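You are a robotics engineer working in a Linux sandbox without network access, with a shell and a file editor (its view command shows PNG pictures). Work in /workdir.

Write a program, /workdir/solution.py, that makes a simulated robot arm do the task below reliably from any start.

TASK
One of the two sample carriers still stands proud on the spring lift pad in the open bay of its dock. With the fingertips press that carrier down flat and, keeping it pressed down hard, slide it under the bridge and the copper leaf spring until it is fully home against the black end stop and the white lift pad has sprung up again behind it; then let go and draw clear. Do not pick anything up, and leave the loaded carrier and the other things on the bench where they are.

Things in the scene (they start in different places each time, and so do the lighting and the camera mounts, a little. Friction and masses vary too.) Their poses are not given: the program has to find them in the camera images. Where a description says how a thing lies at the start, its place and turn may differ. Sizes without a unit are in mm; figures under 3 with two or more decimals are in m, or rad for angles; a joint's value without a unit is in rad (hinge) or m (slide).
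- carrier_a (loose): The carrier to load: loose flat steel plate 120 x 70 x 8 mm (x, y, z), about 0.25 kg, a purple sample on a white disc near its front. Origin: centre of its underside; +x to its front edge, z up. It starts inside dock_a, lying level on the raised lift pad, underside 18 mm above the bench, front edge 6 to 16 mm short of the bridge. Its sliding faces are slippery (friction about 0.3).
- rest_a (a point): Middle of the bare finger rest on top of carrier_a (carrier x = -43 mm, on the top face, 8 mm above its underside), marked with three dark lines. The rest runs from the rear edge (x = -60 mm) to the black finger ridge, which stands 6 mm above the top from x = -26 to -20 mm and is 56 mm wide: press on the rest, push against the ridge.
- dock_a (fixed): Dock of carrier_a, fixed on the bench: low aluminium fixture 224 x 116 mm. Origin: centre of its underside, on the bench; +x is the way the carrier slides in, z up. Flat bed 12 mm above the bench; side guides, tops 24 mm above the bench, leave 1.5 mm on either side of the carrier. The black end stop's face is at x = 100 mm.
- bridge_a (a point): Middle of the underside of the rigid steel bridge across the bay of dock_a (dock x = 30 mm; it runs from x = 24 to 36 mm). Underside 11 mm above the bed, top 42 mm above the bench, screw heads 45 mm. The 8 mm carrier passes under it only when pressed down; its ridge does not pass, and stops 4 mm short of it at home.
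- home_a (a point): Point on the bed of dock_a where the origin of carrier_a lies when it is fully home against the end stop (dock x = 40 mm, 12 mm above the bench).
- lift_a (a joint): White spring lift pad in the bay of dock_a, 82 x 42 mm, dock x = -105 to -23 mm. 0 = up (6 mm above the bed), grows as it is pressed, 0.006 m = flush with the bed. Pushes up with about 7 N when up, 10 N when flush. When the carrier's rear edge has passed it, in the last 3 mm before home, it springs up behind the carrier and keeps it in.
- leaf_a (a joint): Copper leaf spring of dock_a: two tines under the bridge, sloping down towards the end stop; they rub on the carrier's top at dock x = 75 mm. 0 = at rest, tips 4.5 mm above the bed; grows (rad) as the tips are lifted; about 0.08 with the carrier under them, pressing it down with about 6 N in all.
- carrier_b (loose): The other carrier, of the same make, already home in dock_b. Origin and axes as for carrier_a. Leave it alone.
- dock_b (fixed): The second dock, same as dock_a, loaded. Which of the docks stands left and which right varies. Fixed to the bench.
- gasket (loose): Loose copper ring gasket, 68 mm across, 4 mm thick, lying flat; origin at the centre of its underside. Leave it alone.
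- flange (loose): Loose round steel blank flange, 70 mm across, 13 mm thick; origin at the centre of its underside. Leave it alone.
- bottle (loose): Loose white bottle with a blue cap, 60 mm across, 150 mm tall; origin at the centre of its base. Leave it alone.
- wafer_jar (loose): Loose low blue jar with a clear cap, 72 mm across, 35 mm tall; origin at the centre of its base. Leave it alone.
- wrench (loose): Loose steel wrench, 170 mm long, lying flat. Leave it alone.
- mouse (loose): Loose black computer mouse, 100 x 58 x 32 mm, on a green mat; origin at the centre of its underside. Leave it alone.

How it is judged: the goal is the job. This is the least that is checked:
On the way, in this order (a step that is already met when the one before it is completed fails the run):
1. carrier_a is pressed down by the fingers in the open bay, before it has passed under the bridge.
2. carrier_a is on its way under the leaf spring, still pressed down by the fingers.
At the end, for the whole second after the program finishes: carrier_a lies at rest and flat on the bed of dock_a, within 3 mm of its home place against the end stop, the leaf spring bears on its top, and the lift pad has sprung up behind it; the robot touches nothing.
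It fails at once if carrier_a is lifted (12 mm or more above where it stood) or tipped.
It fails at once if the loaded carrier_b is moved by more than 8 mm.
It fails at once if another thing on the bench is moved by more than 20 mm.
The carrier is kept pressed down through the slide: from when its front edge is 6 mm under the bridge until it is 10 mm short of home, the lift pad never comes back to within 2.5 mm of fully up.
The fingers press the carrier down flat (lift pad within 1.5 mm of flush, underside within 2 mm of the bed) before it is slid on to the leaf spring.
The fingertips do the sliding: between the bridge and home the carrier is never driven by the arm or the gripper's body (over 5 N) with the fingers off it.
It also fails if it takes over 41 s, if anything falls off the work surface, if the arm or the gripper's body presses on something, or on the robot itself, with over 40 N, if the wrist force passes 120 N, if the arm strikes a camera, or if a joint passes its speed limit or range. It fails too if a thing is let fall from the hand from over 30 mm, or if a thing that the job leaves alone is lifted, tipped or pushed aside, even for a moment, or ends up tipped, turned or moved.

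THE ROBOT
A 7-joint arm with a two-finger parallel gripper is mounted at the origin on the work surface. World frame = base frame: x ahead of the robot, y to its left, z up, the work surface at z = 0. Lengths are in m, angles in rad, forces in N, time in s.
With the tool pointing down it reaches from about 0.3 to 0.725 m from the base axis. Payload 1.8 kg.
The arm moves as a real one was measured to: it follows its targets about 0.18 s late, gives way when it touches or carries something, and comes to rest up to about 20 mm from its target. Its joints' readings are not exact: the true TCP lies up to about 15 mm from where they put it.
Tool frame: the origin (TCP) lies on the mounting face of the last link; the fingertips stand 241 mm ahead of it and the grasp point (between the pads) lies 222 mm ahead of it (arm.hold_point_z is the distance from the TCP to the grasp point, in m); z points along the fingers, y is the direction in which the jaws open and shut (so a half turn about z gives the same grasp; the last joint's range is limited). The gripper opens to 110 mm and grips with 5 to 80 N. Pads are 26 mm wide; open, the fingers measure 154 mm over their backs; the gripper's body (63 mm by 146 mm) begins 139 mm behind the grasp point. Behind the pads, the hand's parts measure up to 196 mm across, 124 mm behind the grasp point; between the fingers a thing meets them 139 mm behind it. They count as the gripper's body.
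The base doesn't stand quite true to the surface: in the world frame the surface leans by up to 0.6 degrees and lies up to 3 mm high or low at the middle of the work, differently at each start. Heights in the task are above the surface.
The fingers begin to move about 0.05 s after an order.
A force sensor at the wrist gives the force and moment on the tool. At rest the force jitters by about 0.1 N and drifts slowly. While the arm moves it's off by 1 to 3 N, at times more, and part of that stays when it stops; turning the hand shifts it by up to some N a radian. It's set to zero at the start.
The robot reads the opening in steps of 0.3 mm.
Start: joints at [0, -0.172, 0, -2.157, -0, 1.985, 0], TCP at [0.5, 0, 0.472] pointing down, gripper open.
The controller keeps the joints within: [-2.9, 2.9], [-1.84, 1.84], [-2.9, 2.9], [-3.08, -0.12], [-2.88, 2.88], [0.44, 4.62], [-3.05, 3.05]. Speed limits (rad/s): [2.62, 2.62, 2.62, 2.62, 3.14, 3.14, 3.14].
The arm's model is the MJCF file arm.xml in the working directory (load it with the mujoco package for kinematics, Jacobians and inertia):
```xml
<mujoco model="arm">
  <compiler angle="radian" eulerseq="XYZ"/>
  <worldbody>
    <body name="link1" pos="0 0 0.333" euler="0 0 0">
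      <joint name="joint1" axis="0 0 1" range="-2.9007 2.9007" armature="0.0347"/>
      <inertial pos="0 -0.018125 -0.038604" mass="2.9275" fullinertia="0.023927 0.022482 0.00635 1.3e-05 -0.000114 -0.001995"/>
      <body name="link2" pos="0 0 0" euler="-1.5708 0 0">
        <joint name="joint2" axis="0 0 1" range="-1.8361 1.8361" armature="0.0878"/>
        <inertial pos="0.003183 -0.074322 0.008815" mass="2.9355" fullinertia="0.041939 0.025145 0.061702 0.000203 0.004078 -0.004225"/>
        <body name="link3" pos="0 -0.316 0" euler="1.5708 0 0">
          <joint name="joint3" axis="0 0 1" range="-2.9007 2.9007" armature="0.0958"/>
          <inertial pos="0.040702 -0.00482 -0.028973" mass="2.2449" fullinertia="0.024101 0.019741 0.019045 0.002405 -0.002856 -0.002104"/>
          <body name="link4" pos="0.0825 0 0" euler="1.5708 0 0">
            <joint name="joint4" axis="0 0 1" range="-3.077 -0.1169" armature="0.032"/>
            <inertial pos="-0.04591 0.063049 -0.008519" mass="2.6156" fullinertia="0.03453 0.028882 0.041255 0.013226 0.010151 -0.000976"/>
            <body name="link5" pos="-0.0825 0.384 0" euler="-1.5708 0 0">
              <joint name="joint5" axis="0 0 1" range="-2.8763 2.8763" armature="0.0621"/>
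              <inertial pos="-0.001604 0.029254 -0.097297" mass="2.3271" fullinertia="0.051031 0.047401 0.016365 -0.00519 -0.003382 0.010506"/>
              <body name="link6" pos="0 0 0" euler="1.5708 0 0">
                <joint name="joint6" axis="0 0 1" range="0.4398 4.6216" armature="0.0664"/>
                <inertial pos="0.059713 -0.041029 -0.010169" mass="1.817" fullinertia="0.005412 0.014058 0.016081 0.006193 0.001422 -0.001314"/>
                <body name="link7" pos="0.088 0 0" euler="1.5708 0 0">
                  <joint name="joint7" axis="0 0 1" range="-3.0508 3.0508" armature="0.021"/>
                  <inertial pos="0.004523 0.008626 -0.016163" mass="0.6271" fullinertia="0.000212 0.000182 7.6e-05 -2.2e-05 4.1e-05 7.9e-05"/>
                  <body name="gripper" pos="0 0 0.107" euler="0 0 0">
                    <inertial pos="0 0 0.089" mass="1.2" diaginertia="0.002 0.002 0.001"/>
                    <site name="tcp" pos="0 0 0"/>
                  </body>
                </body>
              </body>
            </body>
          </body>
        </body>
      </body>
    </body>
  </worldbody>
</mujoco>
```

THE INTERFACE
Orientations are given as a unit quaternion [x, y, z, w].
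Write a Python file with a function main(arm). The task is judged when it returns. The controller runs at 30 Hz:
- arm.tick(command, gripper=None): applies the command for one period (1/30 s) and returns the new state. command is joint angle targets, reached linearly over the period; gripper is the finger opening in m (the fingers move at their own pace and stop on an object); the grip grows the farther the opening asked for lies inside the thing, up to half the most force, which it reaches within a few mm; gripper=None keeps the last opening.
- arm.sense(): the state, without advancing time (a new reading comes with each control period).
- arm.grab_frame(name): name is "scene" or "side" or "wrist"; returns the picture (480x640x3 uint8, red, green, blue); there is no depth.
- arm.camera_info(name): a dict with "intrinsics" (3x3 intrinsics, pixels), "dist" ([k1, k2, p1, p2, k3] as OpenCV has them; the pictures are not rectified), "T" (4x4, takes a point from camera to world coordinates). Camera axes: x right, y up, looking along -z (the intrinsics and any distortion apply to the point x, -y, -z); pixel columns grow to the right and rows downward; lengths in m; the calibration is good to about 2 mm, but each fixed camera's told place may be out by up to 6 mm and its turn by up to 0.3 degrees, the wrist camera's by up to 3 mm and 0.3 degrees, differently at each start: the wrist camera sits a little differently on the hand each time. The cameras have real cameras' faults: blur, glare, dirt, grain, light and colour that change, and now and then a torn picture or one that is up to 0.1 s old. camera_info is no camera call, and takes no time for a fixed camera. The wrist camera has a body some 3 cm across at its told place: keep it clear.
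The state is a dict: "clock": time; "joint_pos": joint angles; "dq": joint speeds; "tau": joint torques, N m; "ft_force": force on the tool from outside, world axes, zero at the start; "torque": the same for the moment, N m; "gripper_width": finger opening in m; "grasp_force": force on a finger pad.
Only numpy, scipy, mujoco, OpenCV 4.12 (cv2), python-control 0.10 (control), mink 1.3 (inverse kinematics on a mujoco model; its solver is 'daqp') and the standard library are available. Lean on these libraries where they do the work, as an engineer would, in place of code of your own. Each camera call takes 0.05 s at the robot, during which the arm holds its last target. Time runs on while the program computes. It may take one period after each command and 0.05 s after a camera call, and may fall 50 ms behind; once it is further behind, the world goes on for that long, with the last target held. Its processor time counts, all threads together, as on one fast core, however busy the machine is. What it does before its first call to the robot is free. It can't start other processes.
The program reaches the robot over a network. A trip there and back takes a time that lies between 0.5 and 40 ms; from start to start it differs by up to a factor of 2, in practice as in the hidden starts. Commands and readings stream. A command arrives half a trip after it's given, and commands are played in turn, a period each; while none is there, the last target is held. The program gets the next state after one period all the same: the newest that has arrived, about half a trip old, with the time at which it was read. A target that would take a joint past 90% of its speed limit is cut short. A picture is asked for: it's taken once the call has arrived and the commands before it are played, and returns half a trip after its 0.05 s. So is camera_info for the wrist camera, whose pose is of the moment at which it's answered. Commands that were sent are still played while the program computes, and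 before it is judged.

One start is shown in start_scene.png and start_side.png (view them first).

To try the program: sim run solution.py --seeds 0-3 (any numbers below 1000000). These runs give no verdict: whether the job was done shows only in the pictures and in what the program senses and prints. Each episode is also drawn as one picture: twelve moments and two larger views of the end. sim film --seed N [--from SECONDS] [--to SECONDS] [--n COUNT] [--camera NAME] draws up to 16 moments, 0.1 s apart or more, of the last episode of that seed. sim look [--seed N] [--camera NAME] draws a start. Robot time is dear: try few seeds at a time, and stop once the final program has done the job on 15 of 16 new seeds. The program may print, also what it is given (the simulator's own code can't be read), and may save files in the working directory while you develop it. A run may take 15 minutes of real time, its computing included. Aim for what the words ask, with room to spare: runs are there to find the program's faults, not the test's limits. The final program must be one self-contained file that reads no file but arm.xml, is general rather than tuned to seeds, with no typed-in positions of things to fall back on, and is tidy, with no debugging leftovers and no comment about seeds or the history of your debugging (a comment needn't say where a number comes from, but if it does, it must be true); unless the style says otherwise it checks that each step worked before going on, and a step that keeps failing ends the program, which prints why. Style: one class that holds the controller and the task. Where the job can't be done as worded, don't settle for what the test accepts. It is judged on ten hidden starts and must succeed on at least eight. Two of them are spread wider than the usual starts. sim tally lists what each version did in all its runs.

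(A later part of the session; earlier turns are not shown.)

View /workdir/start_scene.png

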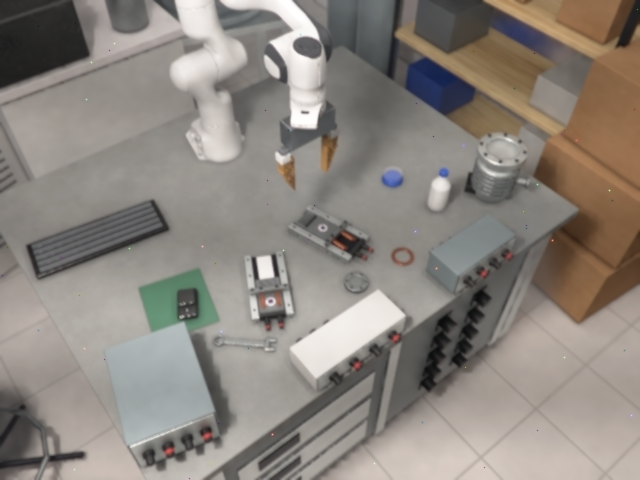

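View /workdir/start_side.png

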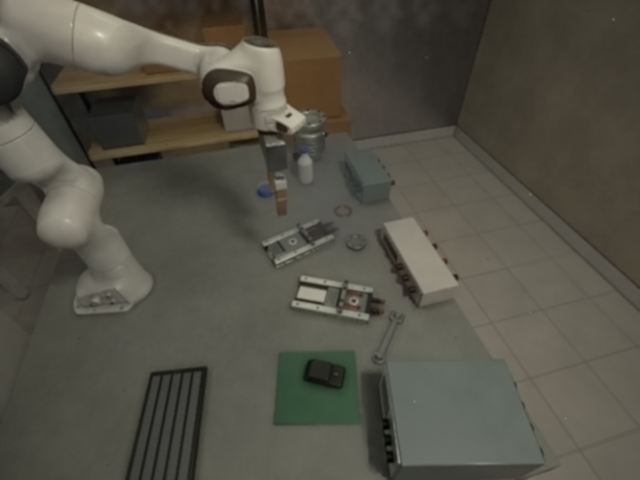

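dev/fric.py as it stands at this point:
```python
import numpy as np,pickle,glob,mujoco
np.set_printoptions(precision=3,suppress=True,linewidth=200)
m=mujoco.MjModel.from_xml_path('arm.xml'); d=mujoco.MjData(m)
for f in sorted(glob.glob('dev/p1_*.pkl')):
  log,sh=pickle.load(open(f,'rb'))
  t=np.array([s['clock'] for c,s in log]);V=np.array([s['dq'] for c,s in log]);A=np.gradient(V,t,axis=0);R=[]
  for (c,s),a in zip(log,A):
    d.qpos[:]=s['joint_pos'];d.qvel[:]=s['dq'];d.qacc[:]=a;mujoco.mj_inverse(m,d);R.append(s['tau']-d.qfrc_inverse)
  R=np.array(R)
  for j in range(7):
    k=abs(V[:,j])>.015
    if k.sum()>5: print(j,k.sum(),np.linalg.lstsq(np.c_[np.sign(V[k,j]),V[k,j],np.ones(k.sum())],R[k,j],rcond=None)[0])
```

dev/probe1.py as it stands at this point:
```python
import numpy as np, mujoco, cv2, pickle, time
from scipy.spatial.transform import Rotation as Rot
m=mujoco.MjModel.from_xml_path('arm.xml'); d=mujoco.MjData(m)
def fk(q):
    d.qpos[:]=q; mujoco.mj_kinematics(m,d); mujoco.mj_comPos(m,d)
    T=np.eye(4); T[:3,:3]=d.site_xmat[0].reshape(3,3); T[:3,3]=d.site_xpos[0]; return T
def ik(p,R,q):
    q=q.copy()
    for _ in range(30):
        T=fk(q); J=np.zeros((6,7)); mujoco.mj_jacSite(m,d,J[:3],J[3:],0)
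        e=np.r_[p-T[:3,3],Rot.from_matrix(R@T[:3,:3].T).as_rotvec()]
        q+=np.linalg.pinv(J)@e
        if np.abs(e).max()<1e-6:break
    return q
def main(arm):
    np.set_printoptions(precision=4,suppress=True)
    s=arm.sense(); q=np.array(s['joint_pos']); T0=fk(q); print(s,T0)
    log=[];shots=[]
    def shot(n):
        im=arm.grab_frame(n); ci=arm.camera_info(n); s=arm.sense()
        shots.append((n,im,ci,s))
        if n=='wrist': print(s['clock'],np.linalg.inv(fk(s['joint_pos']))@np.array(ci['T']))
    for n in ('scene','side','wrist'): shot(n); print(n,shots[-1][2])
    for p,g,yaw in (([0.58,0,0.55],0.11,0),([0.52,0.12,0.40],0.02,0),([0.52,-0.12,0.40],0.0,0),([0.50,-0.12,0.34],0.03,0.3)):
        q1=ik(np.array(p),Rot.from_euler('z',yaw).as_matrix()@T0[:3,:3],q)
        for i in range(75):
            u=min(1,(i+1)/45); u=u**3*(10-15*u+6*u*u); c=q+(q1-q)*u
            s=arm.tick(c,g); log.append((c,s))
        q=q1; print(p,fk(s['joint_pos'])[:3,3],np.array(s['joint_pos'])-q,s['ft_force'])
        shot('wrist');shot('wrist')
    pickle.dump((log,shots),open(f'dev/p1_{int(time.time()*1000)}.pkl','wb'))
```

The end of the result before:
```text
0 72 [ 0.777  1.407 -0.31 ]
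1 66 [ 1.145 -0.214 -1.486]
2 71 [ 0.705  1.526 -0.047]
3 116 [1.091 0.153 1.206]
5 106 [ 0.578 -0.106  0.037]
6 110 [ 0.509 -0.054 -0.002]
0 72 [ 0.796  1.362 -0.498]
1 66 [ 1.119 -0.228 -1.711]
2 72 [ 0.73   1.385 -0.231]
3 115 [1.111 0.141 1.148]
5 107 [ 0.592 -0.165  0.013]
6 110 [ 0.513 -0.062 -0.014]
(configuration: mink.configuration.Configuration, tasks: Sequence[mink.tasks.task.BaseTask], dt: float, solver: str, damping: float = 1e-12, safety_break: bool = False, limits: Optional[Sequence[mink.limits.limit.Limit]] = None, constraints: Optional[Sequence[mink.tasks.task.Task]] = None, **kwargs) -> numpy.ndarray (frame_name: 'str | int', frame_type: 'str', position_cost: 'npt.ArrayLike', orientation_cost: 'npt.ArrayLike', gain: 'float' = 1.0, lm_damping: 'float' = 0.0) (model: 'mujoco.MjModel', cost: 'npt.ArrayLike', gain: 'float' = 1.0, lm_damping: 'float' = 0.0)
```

```bash
cd /workdir; cat > solution.py <<'E'
"""Press the proud sample carrier flat and slide it home in its dock.

The wrist camera finds the dock and the carrier.  The arm is soft, so every motion is
commanded as a reference pose of the fingertips plus a wrench to exert there.
Lengths are in m, angles in rad, forces in N, unless a comment says otherwise.
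"""
from collections import deque

import cv2
import mink
import mujoco
import numpy as np
from scipy.optimize import least_squares
from scipy.spatial.transform import Rotation, Slerp

# Arm.
DT = 1 / 30
FINGER_LENGTH = 0.241
JOINT_STIFFNESS = np.diag([40.0, 30, 50, 25, 35, 25, 10])
JOINT_DAMPING = np.diag([4.0, 6, 5, 5, 3, 2, 1])
TCP_STIFFNESS = np.diag([400.0] * 3 + [15.0] * 3)
TCP_DAMPING = np.diag([37.0] * 3 + [2.0] * 3)
JOINT_FRICTION = np.array([0.7, 1.0, 0.7, 1.0, 0.5, 0.5, 0.45])
COMMAND_DELAY = 3       # ticks until a command shows in the readings
POSE_GAIN = 2.5         # integral gain on the fingertip pose, 1/s
FORCE_GAIN = 2.0        # integral gain on the pressing force, 1/s
MAX_FORCE = 75.0
# Outline of the shut hand, to mask it in pictures: half sizes in x and y, and z, in the tool frame.
HAND_OUTLINE = [(0.017, 0.008, 0.245), (0.019, 0.052, 0.155), (0.025, 0.062, 0.105)]
HAND_BODY_ROW = 410     # the gripper's body fills the wrist picture below this row

# Dock, in its own frame.
BED_Z = 0.012
GUIDE_Z = 0.024
HOME_X = 0.040
BRIDGE_REAR_X = 0.024
SCREWS = np.array([(x, y, GUIDE_Z) for x in (-0.096, -0.036, 0.084) for y in (-0.048, 0.048)])
PAD_TRAVEL = 0.006

# Carrier, in its own frame.
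CARRIER_FRONT_X = 0.060
CARRIER_HEIGHT = 0.008
SAMPLE_X = 0.022
PRESS_X = -0.046        # middle of the fingertips on the rest, clear of the ridge

# Task.
SURVEY_POINTS = [(0.57, 0.0, 0.36), (0.47, 0.0, 0.36), (0.62, 0.0, 0.30)]  # of the fingertips
VIEW_POINT = (-0.085, 0.0, 0.175)   # fingertips, in the dock frame, with the whole dock in sight
HOVER_HEIGHT = 0.018
FINGER_LEAN = 0.03      # forward, so that the fingertips' front edge bears on the rest
PRESS_FORCE = 30.0
MAX_PUSH = 38.0
SLIDE_SPEED = 0.03
HOME_TOLERANCE = 0.002
MIN_MATCH = 0.25
ATTEMPTS = 2


class CarrierLoader:
    """Arm controller, perception and task sequence.  A step that fails raises RuntimeError."""

    def __init__(self, arm):
        self.arm = arm
        self.model = mujoco.MjModel.from_xml_path("arm.xml")
        self.data = mujoco.MjData(self.model)
        self.reference = mink.Configuration(self.model)
        self.tcp_task = mink.FrameTask("tcp", "site", position_cost=1.0, orientation_cost=0.5)
        self.posture_task = mink.PostureTask(self.model, cost=0.002, gain=0.02)
        self.limits = [mink.ConfigurationLimit(self.model, min_distance_from_limits=0.08)]

        self.state = arm.sense()
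        self.command = np.array(self.state["joint_pos"])
        self.reference.update(self.command)
        self.posture_task.set_target(self.command)
        self.target = self.tip_pose()
        self.recent_targets = deque([self.target] * (COMMAND_DELAY + 1), maxlen=COMMAND_DELAY + 1)
        self.wrench = np.zeros(6)       # exerted at the fingertips, world axes
        self.force = np.zeros(3)        # on the fingers, smoothed
        self.force_zero = np.zeros(3)

    # ---------------------------------------------------------------- geometry

    @staticmethod
    def pose(position=(0, 0, 0), yaw=0.0, pitch=0.0, roll=0.0):
        pose = np.eye(4)
        pose[:3, :3] = Rotation.from_euler("ZYX", [yaw, pitch, roll]).as_matrix()
        pose[:3, 3] = position
        return pose

    @staticmethod
    def transform(pose, points):
        return np.asarray(points) @ pose[:3, :3].T + pose[:3, 3]

    @staticmethod
    def pose_error(goal, pose):
        turn = Rotation.from_matrix(goal[:3, :3] @ pose[:3, :3].T)
        return np.r_[goal[:3, 3] - pose[:3, 3], turn.as_rotvec()]

    def fingers_down(self, position, frame=np.eye(4)):
        """Pose of the fingertips at a position in the frame, with the camera towards its +x."""
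        return frame @ self.pose(position, pitch=FINGER_LEAN, roll=np.pi)

    def tcp_pose(self, joints):
        self.data.qpos[:] = joints
        mujoco.mj_kinematics(self.model, self.data)
        site = self.data.site("tcp")
        pose = self.pose(site.xpos)
        pose[:3, :3] = site.xmat.reshape(3, 3)
        return pose

    def tip_pose(self):
        return self.tcp_pose(self.state["joint_pos"]) @ self.pose((0, 0, FINGER_LENGTH))

    def tip_in(self, frame):
        return self.transform(np.linalg.inv(frame), self.tip_pose()[:3, 3])

    def jacobians(self, joints):
        """Jacobians of the TCP and of the fingertips."""
        tcp = self.tcp_pose(joints)
        mujoco.mj_comPos(self.model, self.data)
        jacobians = np.zeros((2, 6, 7))
        for jacobian, offset in zip(jacobians, (0.0, FINGER_LENGTH)):
            mujoco.mj_jac(self.model, self.data, jacobian[:3], jacobian[3:],
                          self.transform(tcp, (0, 0, offset)), self.model.body("gripper").id)
        return jacobians

    # -------------------------------------------------------------- controller

    def tick(self):
        self.state = self.arm.tick(self.command, 0.0)
        self.force += 0.5 * (self.state["ft_force"] - self.force_zero - self.force)

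    def step(self, target, tracked=np.eye(6)):
        """One period towards a fingertip pose; the errors that `tracked` passes are integrated."""
        before = self.reference.q.copy()
        tcp = target @ self.pose((0, 0, -FINGER_LENGTH))
        self.tcp_task.set_target(mink.SE3.from_matrix(tcp))
        for _ in range(2):
            rate = mink.solve_ik(self.reference, [self.tcp_task, self.posture_task], DT, "daqp",
                                 damping=1e-5, limits=self.limits)
            self.reference.integrate_inplace(rate, DT)
        joints = self.reference.q.copy()
        speeds = (joints - before) / DT

        at_tcp, at_tip = self.jacobians(joints)
        compliance = np.linalg.inv(JOINT_STIFFNESS + at_tcp.T @ TCP_STIFFNESS @ at_tcp)
        damping = JOINT_DAMPING + at_tcp.T @ TCP_DAMPING @ at_tcp
        tip_stiffness = np.linalg.inv(at_tip @ compliance @ at_tip.T)

        self.target = target
        self.recent_targets.append(target)
        error = tracked @ self.pose_error(self.recent_targets[0], self.tip_pose())
        self.wrench += POSE_GAIN * DT * tracked @ tip_stiffness @ error
        torque = at_tip.T @ self.wrench + damping @ speeds + JOINT_FRICTION * np.tanh(speeds / 0.01)
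        self.command = np.clip(joints + compliance @ torque, *self.model.jnt_range.T)
        self.tick()
        if max(np.linalg.norm(self.force), np.linalg.norm(self.wrench[:3])) > MAX_FORCE:
            raise RuntimeError("the arm is blocked")

    def move(self, goal, speed=0.2, tolerance=0.004):
        """Move the fingertips in a straight line through free space, and check that they arrive."""
        start = self.target
        way = self.pose_error(goal, start)
        duration = 0.4 + max(np.linalg.norm(way[:3]) / speed, np.linalg.norm(way[3:]) / 0.7)
        turn = Slerp([0, 1], Rotation.from_matrix([start[:3, :3], goal[:3, :3]]))
        for share in np.linspace(0, 1, round(duration / DT)):
            share = min(1.0, share ** 3 * (10 - 15 * share + 6 * share ** 2))
            target = self.pose(start[:3, 3] + share * way[:3])
            target[:3, :3] = turn(share).as_matrix()
            self.step(target)
        for tick in range(round(2.0 / DT)):
            self.step(goal)
            miss = np.linalg.norm(self.pose_error(goal, self.tip_pose())[:3])
            if tick >= COMMAND_DELAY and miss < tolerance:
                return
        if miss > 3 * tolerance:
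            raise RuntimeError(f"the fingertips stay {miss * 1000:.0f} mm from their goal")

    def come_to_rest(self):
        for tick in range(round(1.0 / DT)):
            self.tick()
            if tick >= COMMAND_DELAY and np.abs(self.state["dq"]).max() < 0.006:
                return

    # -------------------------------------------------------------- perception

    def photograph(self):
        """Undistorted log picture from the wrist, mask of what the hand leaves free, camera matrix."""
        self.come_to_rest()
        picture = np.median([self.arm.grab_frame("wrist") for _ in range(3)], axis=0)
        info = self.arm.camera_info("wrist")
        self.tick()
        intrinsics = np.asarray(info["intrinsics"])
        picture = cv2.medianBlur(picture.astype(np.float32), 3)
        picture = cv2.undistort(picture, intrinsics, np.asarray(info["dist"]))
        picture = np.log(picture + 0.1 * picture.mean() + 1.0).astype(np.float32)
        camera = intrinsics @ np.diag([1, -1, -1]) @ np.linalg.inv(info["T"])[:3]

        hand = [(x * side, y * flank, z) for x, y, z in HAND_OUTLINE
                for side in (-1, 1) for flank in (-1, 1)]
        hand = self.project(camera, self.transform(self.tcp_pose(self.state["joint_pos"]), hand))
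        free = np.zeros(picture.shape[:2], np.uint8)
        free[8:HAND_BODY_ROW, 12:-12] = 1
        cv2.fillConvexPoly(free, cv2.convexHull(hand.astype(np.int32)), 0)
        return picture, free, camera

    @staticmethod
    def project(camera, points):
        pixels = np.asarray(points) @ camera[:, :3].T + camera[:, 3]
        return pixels[..., :2] / pixels[..., 2:]

    @staticmethod
    def top_view(photo, plane, half_size, pitch):
        """The photo as it lies on a frame's xy plane: x along the columns, y along the rows."""
        picture, free, camera = photo
        nx, ny = (round(half / pitch) for half in half_size)
        grid = np.array([[pitch, 0, -nx * pitch], [0, pitch, -ny * pitch], [0, 0, 0], [0, 0, 1]])
        warp = camera @ plane @ grid, (2 * nx + 1, 2 * ny + 1)
        flags = cv2.WARP_INVERSE_MAP | cv2.INTER_LINEAR
        return (cv2.warpPerspective(picture, *warp, flags=flags, borderMode=cv2.BORDER_REPLICATE),
                cv2.warpPerspective(free, *warp, flags=flags))

    @staticmethod
    def dock_drawing(carrier_x, pitch):
        """Log picture of a dock from above, with its carrier at carrier_x."""
        steel, bright, dark, black = (130,) * 3, (190,) * 3, (55,) * 3, (35,) * 3
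        c = round(carrier_x * 1000)
        # In mm: from x, to x, from y, to y, colour.  Each is mirrored in y.
        patches = [(-112, 112, 0, 58, bright), (-112, 112, 0, 36, dark), (-105, -23, 0, 21, bright),
                   (c - 60, c + 60, 0, 34, steel), (c - 26, c - 20, 0, 28, black),
                   (c + 11, c + 33, 0, 11, bright), (c + 16, c + 28, 0, 6, (55, 35, 85)),
                   (36, 82, 16, 28, (150, 80, 50)), (24, 36, 0, 58, steel)]
        half = 128
        drawing = np.full((2 * half + 1, 2 * half + 1, 3), 110, np.float32)
        for x0, x1, y0, y1, colour in patches:
            for side in (-1, 1):
                cv2.rectangle(drawing, (half + x0, half + side * y0), (half + x1, half + side * y1),
                              colour, cv2.FILLED)
        for x, y, _ in np.rint(SCREWS * 1000).astype(int).tolist():
            cv2.circle(drawing, (half + x, half + y), 3, dark, cv2.FILLED)
        size = 2 * round(half / 1000 / pitch) + 1
        return np.log(cv2.resize(drawing, (size, size), interpolation=cv2.INTER_AREA))

    @staticmethod
    def features(view):
        """Edge directions and copper-coloured strips, both little changed by the lighting."""
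        grey = cv2.GaussianBlur(view.mean(axis=2), (0, 0), 1.2)
        edges = np.dstack([cv2.Sobel(grey, -1, 1, 0), cv2.Sobel(grey, -1, 0, 1)]) / 8
        edges /= cv2.GaussianBlur(np.linalg.norm(edges, axis=2), (0, 0), 2)[..., None] + 0.02
        red = view[..., 0] - view[..., 2]
        copper = cv2.GaussianBlur(red, (0, 0), 1.2) - cv2.GaussianBlur(red, (0, 0), 6)
        return np.dstack([edges, 1.5 * np.tanh(copper / 0.2)])

    def match_dock(self, photo, around, reach, turns, carrier_x):
        """Score and pose of the best match, near a pose, of a dock with its carrier at carrier_x."""
        pitch = 0.002
        drawing = self.dock_drawing(carrier_x, pitch)
        half = len(drawing) // 2
        view, free = self.top_view(photo, around @ self.pose((0, 0, GUIDE_Z)),
                                   np.add(reach, half * pitch), pitch)
        seen = self.features(view) * free[..., None]
        matches = []
        for turn in turns:
            spin = cv2.getRotationMatrix2D((half, half), -np.degrees(turn), 1.0)
            template = self.features(cv2.warpAffine(drawing, spin, drawing.shape[:2],
                                                    borderMode=cv2.BORDER_REPLICATE))
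            scores = cv2.matchTemplate(seen, template, cv2.TM_CCORR) / np.sum(template ** 2)
            _, score, _, place = cv2.minMaxLoc(scores)
            x, y = (np.array(place) - np.array(scores.shape[::-1]) // 2) * pitch
            matches.append((score, around @ self.pose((x, y, 0), turn)))
        return max(matches, key=lambda match: match[0])

    def find_spot(self, photo, frame, point, reach, radius):
        """World position of a small dark spot with a light surround near a point, or None."""
        pitch = 0.0005
        plane = frame @ self.pose(point)
        view, free = self.top_view(photo, plane, np.add(reach, radius), pitch)
        ring = round(radius / pitch)
        green = cv2.GaussianBlur(view[..., 1], (0, 0), 2.0)
        core = cv2.GaussianBlur(view[..., 1], (0, 0), 0.3 * ring)
        angles = np.linspace(0, 2 * np.pi, 12, endpoint=False)
        shifts = np.rint(ring * np.c_[np.cos(angles), np.sin(angles)]).astype(int)
        surround = np.min([np.roll(green, shift, (0, 1)) for shift in shifts], axis=0)
        contrast = (surround - core)[ring:-ring, ring:-ring]
        _, peak, _, (column, row) = cv2.minMaxLoc(contrast)
        patch = np.s_[row:row + 2 * ring + 1, column:column + 2 * ring + 1]
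        if peak < 0.06 or not free[patch].all():
            return None
        darkness = np.clip((green[patch].min() + surround[row + ring, column + ring]) / 2
                           - green[patch], 0, None)
        offsets = np.mgrid[-ring:ring + 1, -ring:ring + 1]
        darkness *= np.hypot(*offsets) < ring
        centre = (row, column) + (offsets * darkness).sum(axis=(1, 2)) / darkness.sum()
        y, x = (centre - np.array(contrast.shape) // 2) * pitch
        return self.transform(plane, (x, y, 0))

    def fit_dock(self, photo, guess, slack):
        """Dock pose that fits the screws in its guides; the guess is good to about `slack`."""
        camera = photo[2]
        spots = [self.find_spot(photo, guess, screw, (0.008, 0.006), 0.006) for screw in SCREWS]
        seen = [i for i, spot in enumerate(spots) if spot is not None]
        if len(seen) < 3:
            raise RuntimeError(f"only {len(seen)} of the dock's screws are in sight")
        pixels = self.project(camera, [spots[i] for i in seen])
        spread = np.array([slack, slack, slack, 5 * slack, 0.01, 0.01])

        def moved(change):
            return guess @ self.pose(change[:3], *change[3:])

        def residuals(change):
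            misses = self.project(camera, self.transform(moved(change), SCREWS[seen])) - pixels
            return np.r_[misses.ravel() / 0.4, change / spread]

        fit = least_squares(residuals, np.zeros(6), x_scale=spread, loss="soft_l1")
        misses = np.linalg.norm(fit.fun[:-6].reshape(-1, 2), axis=1)
        if np.count_nonzero(misses < 4) < 3:
            raise RuntimeError("the screws in sight do not fit the dock")
        return moved(fit.x)

    def find_carrier(self, photo, dock):
        """Dock x of the carrier's origin, from its sample."""
        sample = self.find_spot(photo, dock, (0.015, 0, GUIDE_Z), (0.058, 0.004), 0.0105)
        if sample is None:
            raise RuntimeError("the carrier's sample is not in sight")
        return self.transform(np.linalg.inv(dock), sample)[0] - SAMPLE_X
E
cat > dev/test_look.py <<'E'
import sys,time;sys.path.insert(0,'.')
import numpy as np,cv2,pickle,glob
import solution as S
log,sh=pickle.load(open(sorted(glob.glob('dev/p1_*.pkl'))[0],'rb'))
class Fake:
    def __init__(s,im,ci,st): s.im,s.ci,s.st=im,ci,st
    def sense(s): return s.st
    def tick(s,*a): return s.st
    def grab_frame(s,n): return s.im
    def camera_info(s,n): return s.ci
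out=[]
for k in range(1,61):
    im=cv2.imread(f'dev/lw_{k}.png')[...,::-1].copy()
    L=S.CarrierLoader(Fake(im,sh[2][2],sh[2][3]))
    ph=L.photograph();t=time.process_time()
    r=[L.match_dock(ph,L.pose((.57,0,0)),(.22,.36),np.radians(np.arange(-88,89,4)),cx) for cx in (-.047,.04)]
    t=time.process_time()-t
    v=np.clip(im*(110/im.mean()),0,255).astype('u1')[...,::-1].copy()
    msg=''
    for (sc,T),col in zip(r,((0,255,0),(0,0,255))):
        try:
            T=L.fit_dock(ph,T,.01);cx=L.find_carrier(ph,T);msg+=f' | {sc:.2f} xyz {np.round(T[:3,3],3)} yaw {np.degrees(np.arctan2(T[1,0],T[0,0])):.0f} cx {cx*1000:.1f}'
        except RuntimeError as e: msg+=f' | {sc:.2f} {e}'
        cv2.polylines(v,[L.project(ph[2],L.transform(T,[(-.112,-.058,.024),(.112,-.058,.024),(.112,.058,.024),(-.112,.058,.024)])).astype('i4')],False,col,2)
    cv2.putText(v,str(k),(10,400),0,2,(0,255,255),3)
    print(k,f'{t:.1f}',msg);out.append(cv2.resize(v[:420],(256,168),interpolation=cv2.INTER_AREA))
out+=[out[0]*0]*4
cv2.imwrite('dev/m.png',np.vstack([np.hstack(out[i:i+8]) for i in range(0,64,8)]))
E
python dev/test_look.py
```

View /workdir/dev/m.png

```text
1 10.5  | 0.55 xyz [ 0.648 -0.159  0.009] yaw 15 cx -52.7 | 0.48 the carrier's sample is not in sight
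2 10.2  | 0.46 xyz [0.654 0.2   0.003] yaw -15 cx -45.8 | 0.44 the carrier's sample is not in sight
3 10.4  | 0.53 xyz [ 0.63  -0.208  0.007] yaw 2 cx -51.7 | 0.68 xyz [0.628 0.038 0.003] yaw -0 cx 39.1
4 9.9  | 0.76 xyz [0.56  0.102 0.006] yaw -15 cx -48.2 | 0.62 xyz [ 0.538 -0.081  0.009] yaw -24 cx 37.6
5 9.9  | 0.75 xyz [ 0.623 -0.189  0.007] yaw -8 cx -42.9 | 0.45 xyz [ 0.623 -0.189  0.007] yaw -8 cx -42.9
6 9.9  | 0.53 xyz [0.522 0.206 0.01 ] yaw -5 cx -52.5 | 0.67 xyz [ 0.559 -0.155  0.013] yaw -13 cx 37.4
7 10.1  | 0.61 xyz [ 0.58  -0.236  0.011] yaw -10 cx -48.1 | 0.65 xyz [0.613 0.185 0.009] yaw 21 cx 37.4
8 10.7  | 0.76 xyz [0.581 0.204 0.005] yaw 9 cx -48.2 | 0.45 xyz [ 0.632 -0.255  0.01 ] yaw -8 cx 38.3
9 10.0  | 0.59 xyz [ 0.489 -0.247  0.011] yaw 8 cx -49.5 | 0.42 xyz [ 0.489 -0.247  0.011] yaw 8 cx -49.5
10 10.3  | 0.58 xyz [ 0.574 -0.162  0.009] yaw 1 cx 38.0 | 0.74 xyz [ 0.574 -0.162  0.009] yaw 1 cx 38.0
11 9.8  | 0.56 xyz [ 0.631 -0.113  0.005] yaw 6 cx -49.8 | 0.63 xyz [ 0.623  0.215 -0.   ] yaw -5 cx 38.0
12 9.6  | 0.68 xyz [ 0.516 -0.065  0.01 ] yaw -12 cx -45.0 | 0.72 xyz [0.642 0.168 0.008] yaw -24 cx 38.6
13 10.2  | 0.65 xyz [ 0.51  -0.184  0.011] yaw -9 cx -43.6 | 0.62 the carrier's sample is not in sight
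14 10.0  | 0.56 xyz [ 0.61  -0.253  0.011] yaw 11 cx -47.4 | 0.65 xyz [0.614 0.168 0.005] yaw 22 cx 37.5
15 10.4  | 0.69 xyz [0.609 0.111 0.007] yaw -16 cx -43.4 | 0.42 xyz [0.609 0.111 0.007] yaw -16 cx -43.4
16 10.4  | 0.68 xyz [0.601 0.109 0.01 ] yaw -0 cx -49.9 | 0.58 xyz [ 0.633 -0.141  0.015] yaw -16 cx 37.1
17 10.4  | 0.63 xyz [ 0.607 -0.002  0.011] yaw -6 cx -53.1 | 0.49 xyz [ 0.451 -0.218  0.005] yaw -30 cx 37.2
18 10.1  | 0.44 xyz [ 0.58  -0.188  0.013] yaw -15 cx -51.8 | 0.48 xyz [0.512 0.137 0.008] yaw 25 cx 38.1
19 10.9  | 0.69 xyz [ 0.612 -0.152  0.01 ] yaw -16 cx -43.2 | 0.76 xyz [0.617 0.256 0.007] yaw -5 cx 37.7
20 10.0  | 0.59 xyz [0.577 0.027 0.008] yaw 25 cx 38.0 | 0.73 xyz [0.577 0.027 0.008] yaw 25 cx 38.0
21 10.9  | 0.71 xyz [0.624 0.091 0.008] yaw -15 cx -46.3 | 0.47 the carrier's sample is not in sight
22 10.2  | 0.67 xyz [ 0.517 -0.074  0.005] yaw 4 cx -48.1 | 0.75 xyz [0.582 0.128 0.003] yaw -9 cx 38.2
23 11.0  | 0.72 xyz [0.57  0.255 0.007] yaw -14 cx -48.9 | 0.45 xyz [0.57  0.255 0.007] yaw -14 cx -49.0
24 10.8  | 0.65 xyz [ 0.627 -0.205  0.006] yaw -1 cx -44.3 | 0.39 xyz [ 0.627 -0.205  0.006] yaw -1 cx -44.3
25 11.3  | 0.65 xyz [0.543 0.043 0.007] yaw -5 cx -51.4 | 0.45 only 2 of the dock's screws are in sight
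26 10.3  | 0.53 xyz [ 0.584 -0.058  0.006] yaw -11 cx 37.7 | 0.65 xyz [ 0.584 -0.058  0.006] yaw -11 cx 37.7
27 10.2  | 0.67 xyz [ 0.589 -0.074  0.01 ] yaw -7 cx -43.6 | 0.58 xyz [0.622 0.153 0.005] yaw -2 cx 39.2
28 10.6  | 0.61 xyz [0.635 0.158 0.008] yaw -17 cx -45.3 | 0.58 xyz [ 0.52  -0.202  0.012] yaw -5 cx 38.3
29 10.5  | 0.59 xyz [0.639 0.244 0.001] yaw -9 cx -50.4 | 0.60 xyz [ 0.633 -0.185  0.012] yaw -12 cx 37.6
30 10.5  | 0.66 xyz [0.536 0.116 0.002] yaw 2 cx -47.9 | 0.61 xyz [ 0.58  -0.221  0.008] yaw -17 cx 37.9
31 10.6  | 0.62 xyz [ 0.579 -0.145  0.011] yaw -2 cx -50.2 | 0.60 the carrier's sample is not in sight
32 10.6  | 0.83 xyz [ 0.591 -0.022  0.01 ] yaw -7 cx -48.6 | 0.76 xyz [0.526 0.212 0.007] yaw 3 cx 38.7
33 10.7  | 0.55 xyz [ 0.643 -0.164  0.008] yaw -10 cx -47.1 | 0.62 xyz [0.63  0.116 0.002] yaw -7 cx 38.7
34 10.6  | 0.66 xyz [0.499 0.187 0.002] yaw 5 cx -44.0 | 0.61 xyz [ 0.582 -0.206  0.008] yaw -1 cx 37.7
35 10.2  | 0.68 xyz [ 0.617 -0.177  0.007] yaw 14 cx -44.1 | 0.64 xyz [0.635 0.06  0.003] yaw -12 cx 38.4
36 9.9  | 0.66 xyz [0.553 0.137 0.005] yaw -4 cx -52.2 | 0.39 xyz [0.553 0.137 0.005] yaw -4 cx -52.2
37 10.1  | 0.63 xyz [ 0.526 -0.221  0.008] yaw 6 cx -52.6 | 0.52 the carrier's sample is not in sight
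38 10.5  | 0.77 xyz [0.6   0.065 0.007] yaw 4 cx -48.1 | 0.46 xyz [0.6   0.065 0.007] yaw 4 cx -48.1
39 10.3  | 0.69 xyz [ 0.543 -0.196  0.009] yaw -8 cx -46.6 | 0.73 xyz [0.611 0.161 0.009] yaw 15 cx 37.5
40 10.4  | 0.76 xyz [ 0.584 -0.152  0.009] yaw -16 cx -45.5 | 0.69 xyz [0.623 0.125 0.004] yaw 11 cx 37.6
41 10.0  | 0.32 xyz [ 0.672 -0.058  0.012] yaw 11 cx -51.7 | 0.36 the carrier's sample is not in sight
42 10.5  | 0.50 xyz [0.483 0.2   0.008] yaw 6 cx -49.2 | 0.39 xyz [ 0.426 -0.228  0.001] yaw 5 cx 38.7
43 10.0  | 0.72 xyz [0.583 0.125 0.008] yaw 11 cx -48.5 | 0.54 the carrier's sample is not in sight
44 10.1  | 0.68 xyz [0.529 0.08  0.004] yaw 15 cx -47.5 | 0.56 xyz [ 0.518 -0.079  0.008] yaw 14 cx 38.4
45 10.6  | 0.56 xyz [0.567 0.102 0.007] yaw 10 cx -46.4 | 0.62 xyz [ 0.529 -0.173  0.011] yaw 9 cx 38.5
46 10.4  | 0.60 xyz [0.517 0.11  0.003] yaw 4 cx -46.3 | 0.47 the carrier's sample is not in sight
47 10.5  | 0.61 xyz [ 0.596  0.195 -0.   ] yaw -14 cx -51.7 | 0.63 xyz [ 0.623 -0.144  0.006] yaw 2 cx 37.9
48 10.3  | 0.60 xyz [0.599 0.255 0.001] yaw 6 cx -51.4 | 0.41 xyz [0.599 0.255 0.001] yaw 6 cx -51.4
49 10.2  | 0.69 xyz [0.534 0.138 0.008] yaw 4 cx -52.5 | 0.74 xyz [ 0.609 -0.099  0.01 ] yaw 8 cx 38.0
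50 10.1  | 0.73 xyz [0.582 0.128 0.006] yaw 15 cx -50.2 | 0.73 xyz [ 0.552 -0.201  0.007] yaw 11 cx 38.7
51 10.8  | 0.67 xyz [ 0.582 -0.196  0.007] yaw -10 cx -48.1 | 0.63 xyz [0.613 0.103 0.003] yaw 2 cx 37.8
52 10.6  | 0.63 xyz [ 0.577 -0.175  0.006] yaw -18 cx -43.4 | 0.66 xyz [0.636 0.133 0.003] yaw -30 cx 38.2
53 10.7  | 0.60 xyz [ 0.539 -0.115  0.009] yaw 14 cx -45.9 | 0.72 xyz [0.549 0.159 0.006] yaw -3 cx 38.3
54 10.5  | 0.65 xyz [ 0.528 -0.073  0.005] yaw 2 cx -44.3 | 0.66 xyz [0.609 0.196 0.005] yaw 1 cx 37.2
55 10.3  | 0.44 xyz [ 0.649 -0.115  0.01 ] yaw -10 cx -47.4 | 0.35 the carrier's sample is not in sight
56 10.4  | 0.62 xyz [0.563 0.034 0.005] yaw 7 cx -50.9 | 0.63 xyz [ 0.571 -0.238  0.011] yaw -23 cx 37.0
57 10.3  | 0.68 xyz [ 0.533 -0.058  0.008] yaw 8 cx -47.5 | 0.55 xyz [0.615 0.149 0.008] yaw -22 cx 38.2
58 10.7  | 0.55 xyz [ 0.517 -0.048  0.005] yaw -11 cx -44.4 | 0.43 xyz [0.463 0.228 0.003] yaw 12 cx 38.6
59 11.0  | 0.68 xyz [ 0.531 -0.157  0.01 ] yaw -5 cx -44.1 | 0.64 xyz [0.533 0.044 0.005] yaw 4 cx 38.4
60 10.3  | 0.42 only 2 of the dock's screws are in sight | 0.49 only 2 of the dock's screws are in sight
```

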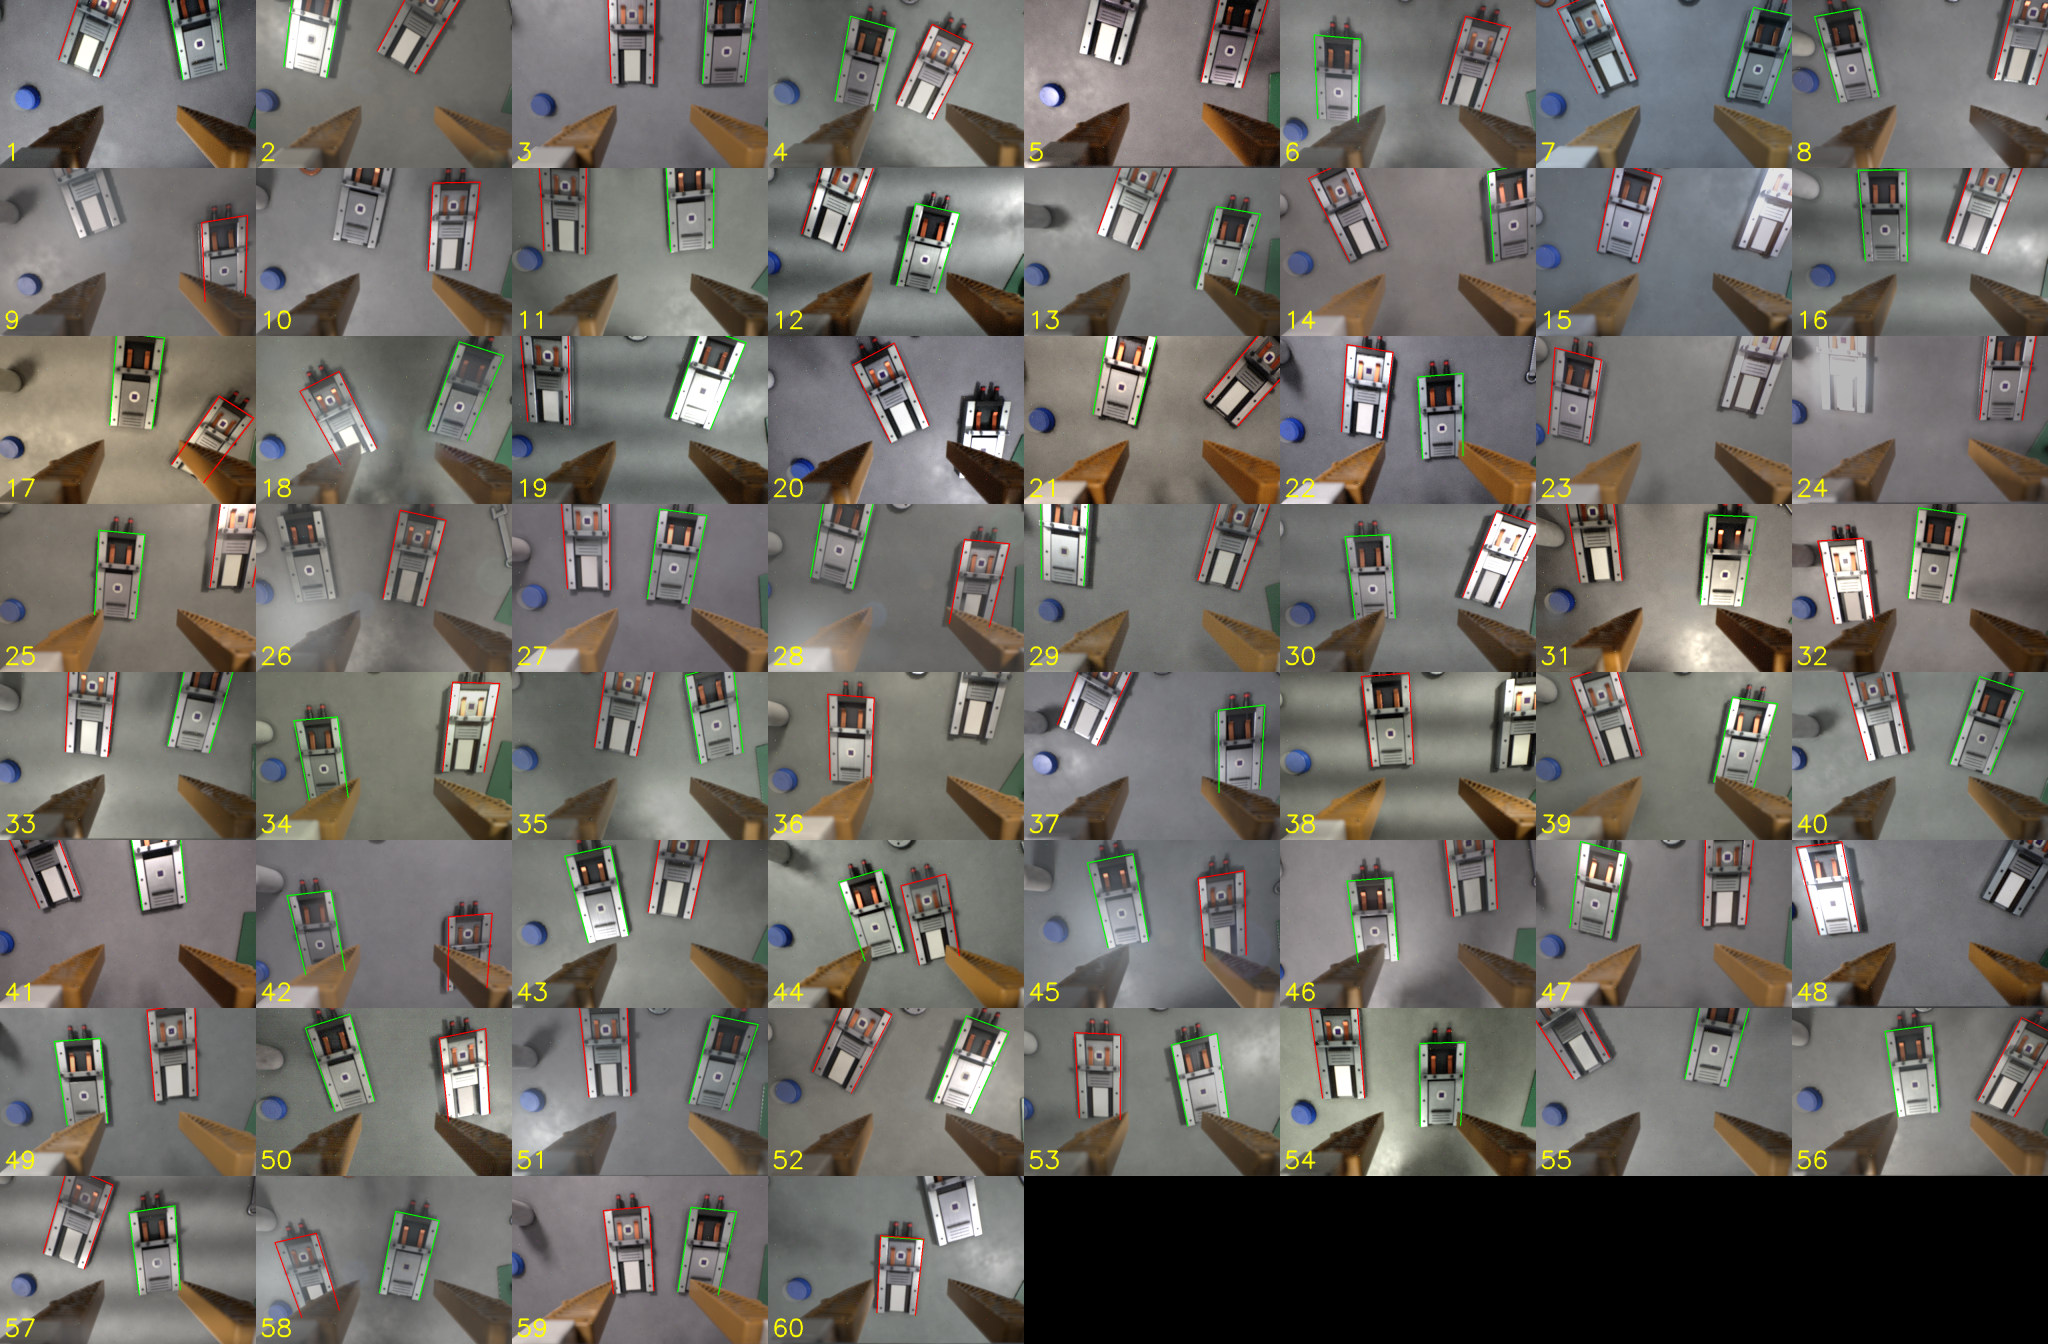

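```bash
cd /workdir; python - <<'E'
s=open('solution.py').read()
a=s.index("    def match_dock(");b=s.index("    def find_spot(")
s=s[:a]+'''    def match_docks(self, photo, around, reach, turns, carrier_x, pitch):
        """Poses near `around` where the photo looks like a dock, the best match first."""
        drawing = self.dock_drawing(carrier_x, pitch)
        half = len(drawing) // 2
        view, free = self.top_view(photo, around @ self.pose((0, 0, GUIDE_Z)),
                                   np.add(reach, half * pitch), pitch)
        seen = self.features(view) * free[..., None]
        scores = []
        for turn in turns:
            spin = cv2.getRotationMatrix2D((half, half), -np.degrees(turn), 1.0)
            template = self.features(cv2.warpAffine(drawing, spin, drawing.shape[:2],
                                                    borderMode=cv2.BORDER_REPLICATE))
            scores.append(cv2.matchTemplate(seen, template, cv2.TM_CCORR) / np.sum(template ** 2))
        best, best_turn = np.max(scores, axis=0), turns[np.argmax(scores, axis=0)]
        docks = []
        while best.max() > MIN_MATCH:
            column, row = cv2.minMaxLoc(best)[3]
            y, x = ((row, column) - np.array(best.shape) // 2) * pitch
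            docks.append(around @ self.pose((x, y, 0), best_turn[row, column]))
            cv2.circle(best, (column, row), round(DOCK_WIDTH / pitch), 0, cv2.FILLED)
        return docks

'''+s[b:]
s=s.replace("BED_Z = 0.012\n","DOCK_WIDTH = 0.116\nBED_Z = 0.012\n")
s=s.replace("(0.058, 0.004)","(0.058, 0.006)")
s=s.replace("        self.arm = arm\n","        cv2.setNumThreads(1)\n        self.arm = arm\n")
s+='''
    # -------------------------------------------------------------------- task

    @staticmethod
    def in_open_bay(carrier_x):
        return carrier_x + CARRIER_FRONT_X < BRIDGE_REAR_X

    def inspect(self, dock, carrier_x):
        """Look at a dock from above; return its pose and where its carrier is."""
        for shift in VIEW_SHIFTS:
            self.move(self.fingers_down(np.add(VIEW_POINT, shift), dock), tolerance=0.008)
            photo = self.photograph()
            for match in self.match_docks(photo, dock, (0.03, 0.03), np.radians(np.arange(-8, 9, 2)),
                                          carrier_x, 0.002):
                try:
                    fitted = self.fit_dock(photo, match, slack=0.015)
                    return fitted, self.find_carrier(photo, fitted)
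                except RuntimeError as problem:
                    print(f"Looking again: {problem}")
        raise RuntimeError("the dock cannot be made out from above")

    def find_waiting_carrier(self):
        """Pose of the dock whose carrier stands in the open bay, and that carrier's dock x."""
        for point in SURVEY_POINTS:
            self.move(self.fingers_down(point), tolerance=0.015)
            photo = self.photograph()
            below = self.pose(self.tip_pose()[:3, 3] * (1, 1, 0) + (0.06, 0, 0))
            for dock in self.match_docks(photo, below, (0.24, 0.40), np.radians(np.arange(-90, 91, 5)),
                                         WAITING_X, 0.004):
                try:
                    if self.in_open_bay(self.find_carrier(photo, dock)):
                        dock, carrier_x = self.inspect(dock, WAITING_X)
                        if self.in_open_bay(carrier_x):
                            return dock, carrier_x
                except RuntimeError as problem:
                    print(f"Passing over a match: {problem}")
        raise RuntimeError("no carrier stands in the open bay of a dock")

    def hover(self, dock, carrier_x):
        """Bring the fingertips over the finger rest, and measure dock and carrier again from there."""
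        height = BED_Z + PAD_TRAVEL + CARRIER_HEIGHT + HOVER_HEIGHT
        self.move(self.fingers_down((carrier_x + PRESS_X, 0, height), dock), speed=0.12, tolerance=0.003)
        photo = self.photograph()
        try:
            dock = self.fit_dock(photo, dock, slack=0.004)
            carrier_x = self.find_carrier(photo, dock)
        except RuntimeError as problem:
            print(f"Keeping the measurement from above: {problem}")
        self.move(self.fingers_down((carrier_x + PRESS_X, 0, height), dock), tolerance=0.0015)
        return dock, carrier_x

    def bear_down(self, dock, x, force):
        """One period with the fingertips led to dock x, pressing down with the given force."""
        self.wrench[2] -= FORCE_GAIN * DT * (force - self.force[2])
        target = self.fingers_down((x, 0, self.tip_in(dock)[2]), dock)
        self.step(target, tracked=np.diag([1.0, 1, 0, 1, 1, 1]))

    def press(self, dock, carrier_x):
        """Lower the fingertips on to the rest and press the carrier down to the bed."""
        self.come_to_rest()
        self.force_zero += self.force
        self.force[:] = 0
        x = carrier_x + PRESS_X
        flat = BED_Z + CARRIER_HEIGHT
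        z = self.transform(np.linalg.inv(dock), self.target[:3, 3])[2]
        while self.force[2] < TOUCH_FORCE:
            if self.tip_in(dock)[2] < flat - 0.008:
                raise RuntimeError("the fingertips missed the carrier")
            z -= DESCENT_SPEED * DT
            self.step(self.fingers_down((x, 0, z), dock))
        for force in np.r_[np.linspace(TOUCH_FORCE, PRESS_FORCE, 15), np.full(60, PRESS_FORCE)]:
            self.bear_down(dock, x, force)
            if self.force[2] > 0.93 * PRESS_FORCE:
                break
        else:
            raise RuntimeError("the pressing force does not build up")
        proud = self.tip_in(dock)[2] - flat
        if proud > FLAT_TOLERANCE:
            raise RuntimeError(f"the pressed carrier still stands {proud * 1000:.0f} mm proud")

    def slide(self, dock, carrier_x):
        """Slide the pressed carrier along the dock until it stands hard against the end stop."""
        ahead = dock[:3, 0]
        x = carrier_x + PRESS_X
        end = self.tip_in(dock)[0] + HOME_X - carrier_x
        places = deque(maxlen=round(0.5 / DT))
        for tick in range(round(10.0 / DT)):
            places.append(self.tip_in(dock)[0])
            speed = min(SLIDE_SPEED * (tick + 1) / 10, SLIDE_SPEED, max(SEATING_SPEED, 1.5 * (end - x)))
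            x = min(x + speed * DT, places[-1] + MAX_LEAD)
            self.wrench[:3] -= ahead * max(0.0, self.wrench[:3] @ ahead - MAX_PUSH)
            self.bear_down(dock, x, PRESS_FORCE)
            if self.force[2] < 0.5 * PRESS_FORCE:
                raise RuntimeError("the fingertips lost their hold on the carrier")
            stalled = np.ptp(places) < 0.0008 and -self.force @ ahead > SEATING_FORCE
            if stalled and places[-1] > end - HOME_TOLERANCE:
                return
        raise RuntimeError(f"the carrier is stuck {(end - places[-1]) * 1000:.0f} mm short of home")

    def let_go(self, dock):
        """Ease off the push, then the pressure, and lift the fingertips straight up."""
        place = self.tip_in(dock)
        hold = self.fingers_down(place, dock)
        for axes in ([0, 1, 3, 4, 5], [2]):
            for left in range(10, 0, -1):
                self.wrench[axes] *= (left - 1) / left
                self.step(hold, tracked=np.zeros((6, 6)))
        self.move(self.fingers_down(place + (0, 0, 0.06), dock), speed=0.1, tolerance=0.01)
        if np.linalg.norm(self.force) > TOUCH_FORCE:
            raise RuntimeError("the fingers have not come clear")

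    def run(self):
        dock, carrier_x = self.find_waiting_carrier()
        for _ in range(ATTEMPTS):
            dock, carrier_x = self.hover(dock, carrier_x)
            try:
                self.press(dock, carrier_x)
                self.slide(dock, carrier_x)
            except RuntimeError as problem:
                print(f"Backing off: {problem}")
            self.let_go(dock)
            dock, carrier_x = self.inspect(dock, HOME_X)
            if abs(carrier_x - HOME_X) < HOME_TOLERANCE:
                print(f"The carrier is home, measured {(carrier_x - HOME_X) * 1000:+.1f} mm from its place.")
                return
        raise RuntimeError(f"the carrier is still {(HOME_X - carrier_x) * 1000:.0f} mm short of home")


def main(arm):
    try:
        CarrierLoader(arm).run()
    except RuntimeError as problem:
        print(f"Giving up: {problem}")
'''
s=s.replace("HOVER_HEIGHT =","VIEW_SHIFTS = [(0, 0, 0), (0, 0.06, 0), (0, -0.06, 0)]  # other viewpoints, out of any glare\nHOVER_HEIGHT =")
s=s.replace("PAD_TRAVEL = 0.006\n","PAD_TRAVEL = 0.006\nWAITING_X = -0.047      # middle of the range in which a carrier waits in the open bay\n")
s=s.replace("MAX_PUSH = 38.0\nSLIDE_SPEED = 0.03\nHOME_TOLERANCE = 0.002\n","TOUCH_FORCE = 10.0\nSEATING_FORCE = 24.0\nMAX_PUSH = 34.0\nMAX_LEAD = 0.012        # of the reference over the fingertips\nDESCENT_SPEED = 0.018\nSLIDE_SPEED = 0.03\nSEATING_SPEED = 0.012\nFLAT_TOLERANCE = 0.005\nHOME_TOLERANCE = 0.003\n")
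open('solution.py','w').write(s)
E
cat > dev/wrap.py <<'E'
# builds dev/run.py = solution + logging
s=open('solution.py').read()
s=s[:s.index('def main(arm):')]+'''
import pickle,time
class Rec(CarrierLoader):
    log=[];photos=[];phase='';events=[]
    def tick(self):
        super().tick(); self.log.append((self.phase,self.state,self.command.copy(),self.target.copy(),self.wrench.copy(),self.force.copy()))
    def photograph(self):
        p=super().photograph(); self.photos.append((self.phase,self.state,p)); return p
def _w(name):
    def f(self,*a,**k):
        old=self.phase;self.phase=name;t=self.state['clock']
        try:
            r=getattr(CarrierLoader,name)(self,*a,**k)
        finally: self.phase=old
        self.events.append((name,t,self.state['clock'],a,r))
        return r
    return f
for n in ('find_waiting_carrier','inspect','hover','press','slide','let_go'): setattr(Rec,n,_w(n))
def main(arm):
    L=Rec(arm)
    try: L.run()
    except RuntimeError as problem: print(f"Giving up: {problem}")
    finally:
        name=f'dev/r_{time.time_ns()//1000000}.pkl'
        pickle.dump((L.log,L.photos,L.events),open(name,'wb'));print(name)
        print(' '.join(f'{e[0]}:{e[2]:.1f}' for e in L.events))
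'''
open('dev/run.py','w').write(s)
E
python dev/wrap.py
cat > dev/t2.py <<'E'
exec(open('dev/test_look.py').read().split('out=[]')[0])
for k in (1,2,9,10,18,20,24,26,41,60):
    im=cv2.imread(f'dev/lw_{k}.png')[...,::-1].copy()
    L=S.CarrierLoader(Fake(im,sh[2][2],sh[2][3]))
    t0=time.process_time();ph=L.photograph();t=time.process_time()
    r=L.match_docks(ph,L.pose((.57,0,0)),(.24,.4),np.radians(np.arange(-90,91,5)),-.047,.004)
    print(k,round(t-t0,2),round(time.process_time()-t,2))
    for T in r:
        try: c=L.find_carrier(ph,T)
        except RuntimeError: c=None
        print('   ',T[:2,3],round(np.degrees(np.arctan2(T[1,0],T[0,0]))),c)
t=time.process_time()
for i in range(100): L.step(L.target)
print((time.process_time()-t)/100)
E
python dev/t2.py
```

```text
1 0.16 2.06
    [ 0.646 -0.164] 15 -0.04912158848235724
    [0.658 0.104] -25 None
2 0.08 2.0
    [0.654 0.2  ] -15 -0.04568554316422511
    [ 0.67  -0.072] -30 None
9 0.09 1.85
    [ 0.482 -0.252] 10 -0.04590039440452446
    [0.678 0.132] 20 None
10 0.09 2.02
    [ 0.574 -0.164] 0 0.039037523794703176
    [0.65  0.076] -15 -0.04529671338449779
18 0.09 2.14
    [ 0.578 -0.192] -15 -0.05005874050416768
    [0.51 0.14] 25 0.03897705320217406
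20 0.09 2.01
    [0.578 0.028] 25 0.03731317120484703
    [ 0.45  -0.236] 0 None
24 0.09 1.91
    [ 0.63  -0.204] 0 -0.0475140724712225
    [0.654 0.22 ] -5 None
26 0.14 1.96
    [0.59  0.224] 5 -0.049879865372946176
    [ 0.586 -0.06 ] -10 0.03668394258307841
41 0.09 1.89
    [ 0.67 -0.06] 10 -0.04771499633067331
    [0.682 0.236] 20 None
60 0.07 2.23
    [ 0.678 -0.128] 15 -0.04845024720401856
    [0.462 0.008] -5 0.04106136527204814
0.0036582766700000136
```

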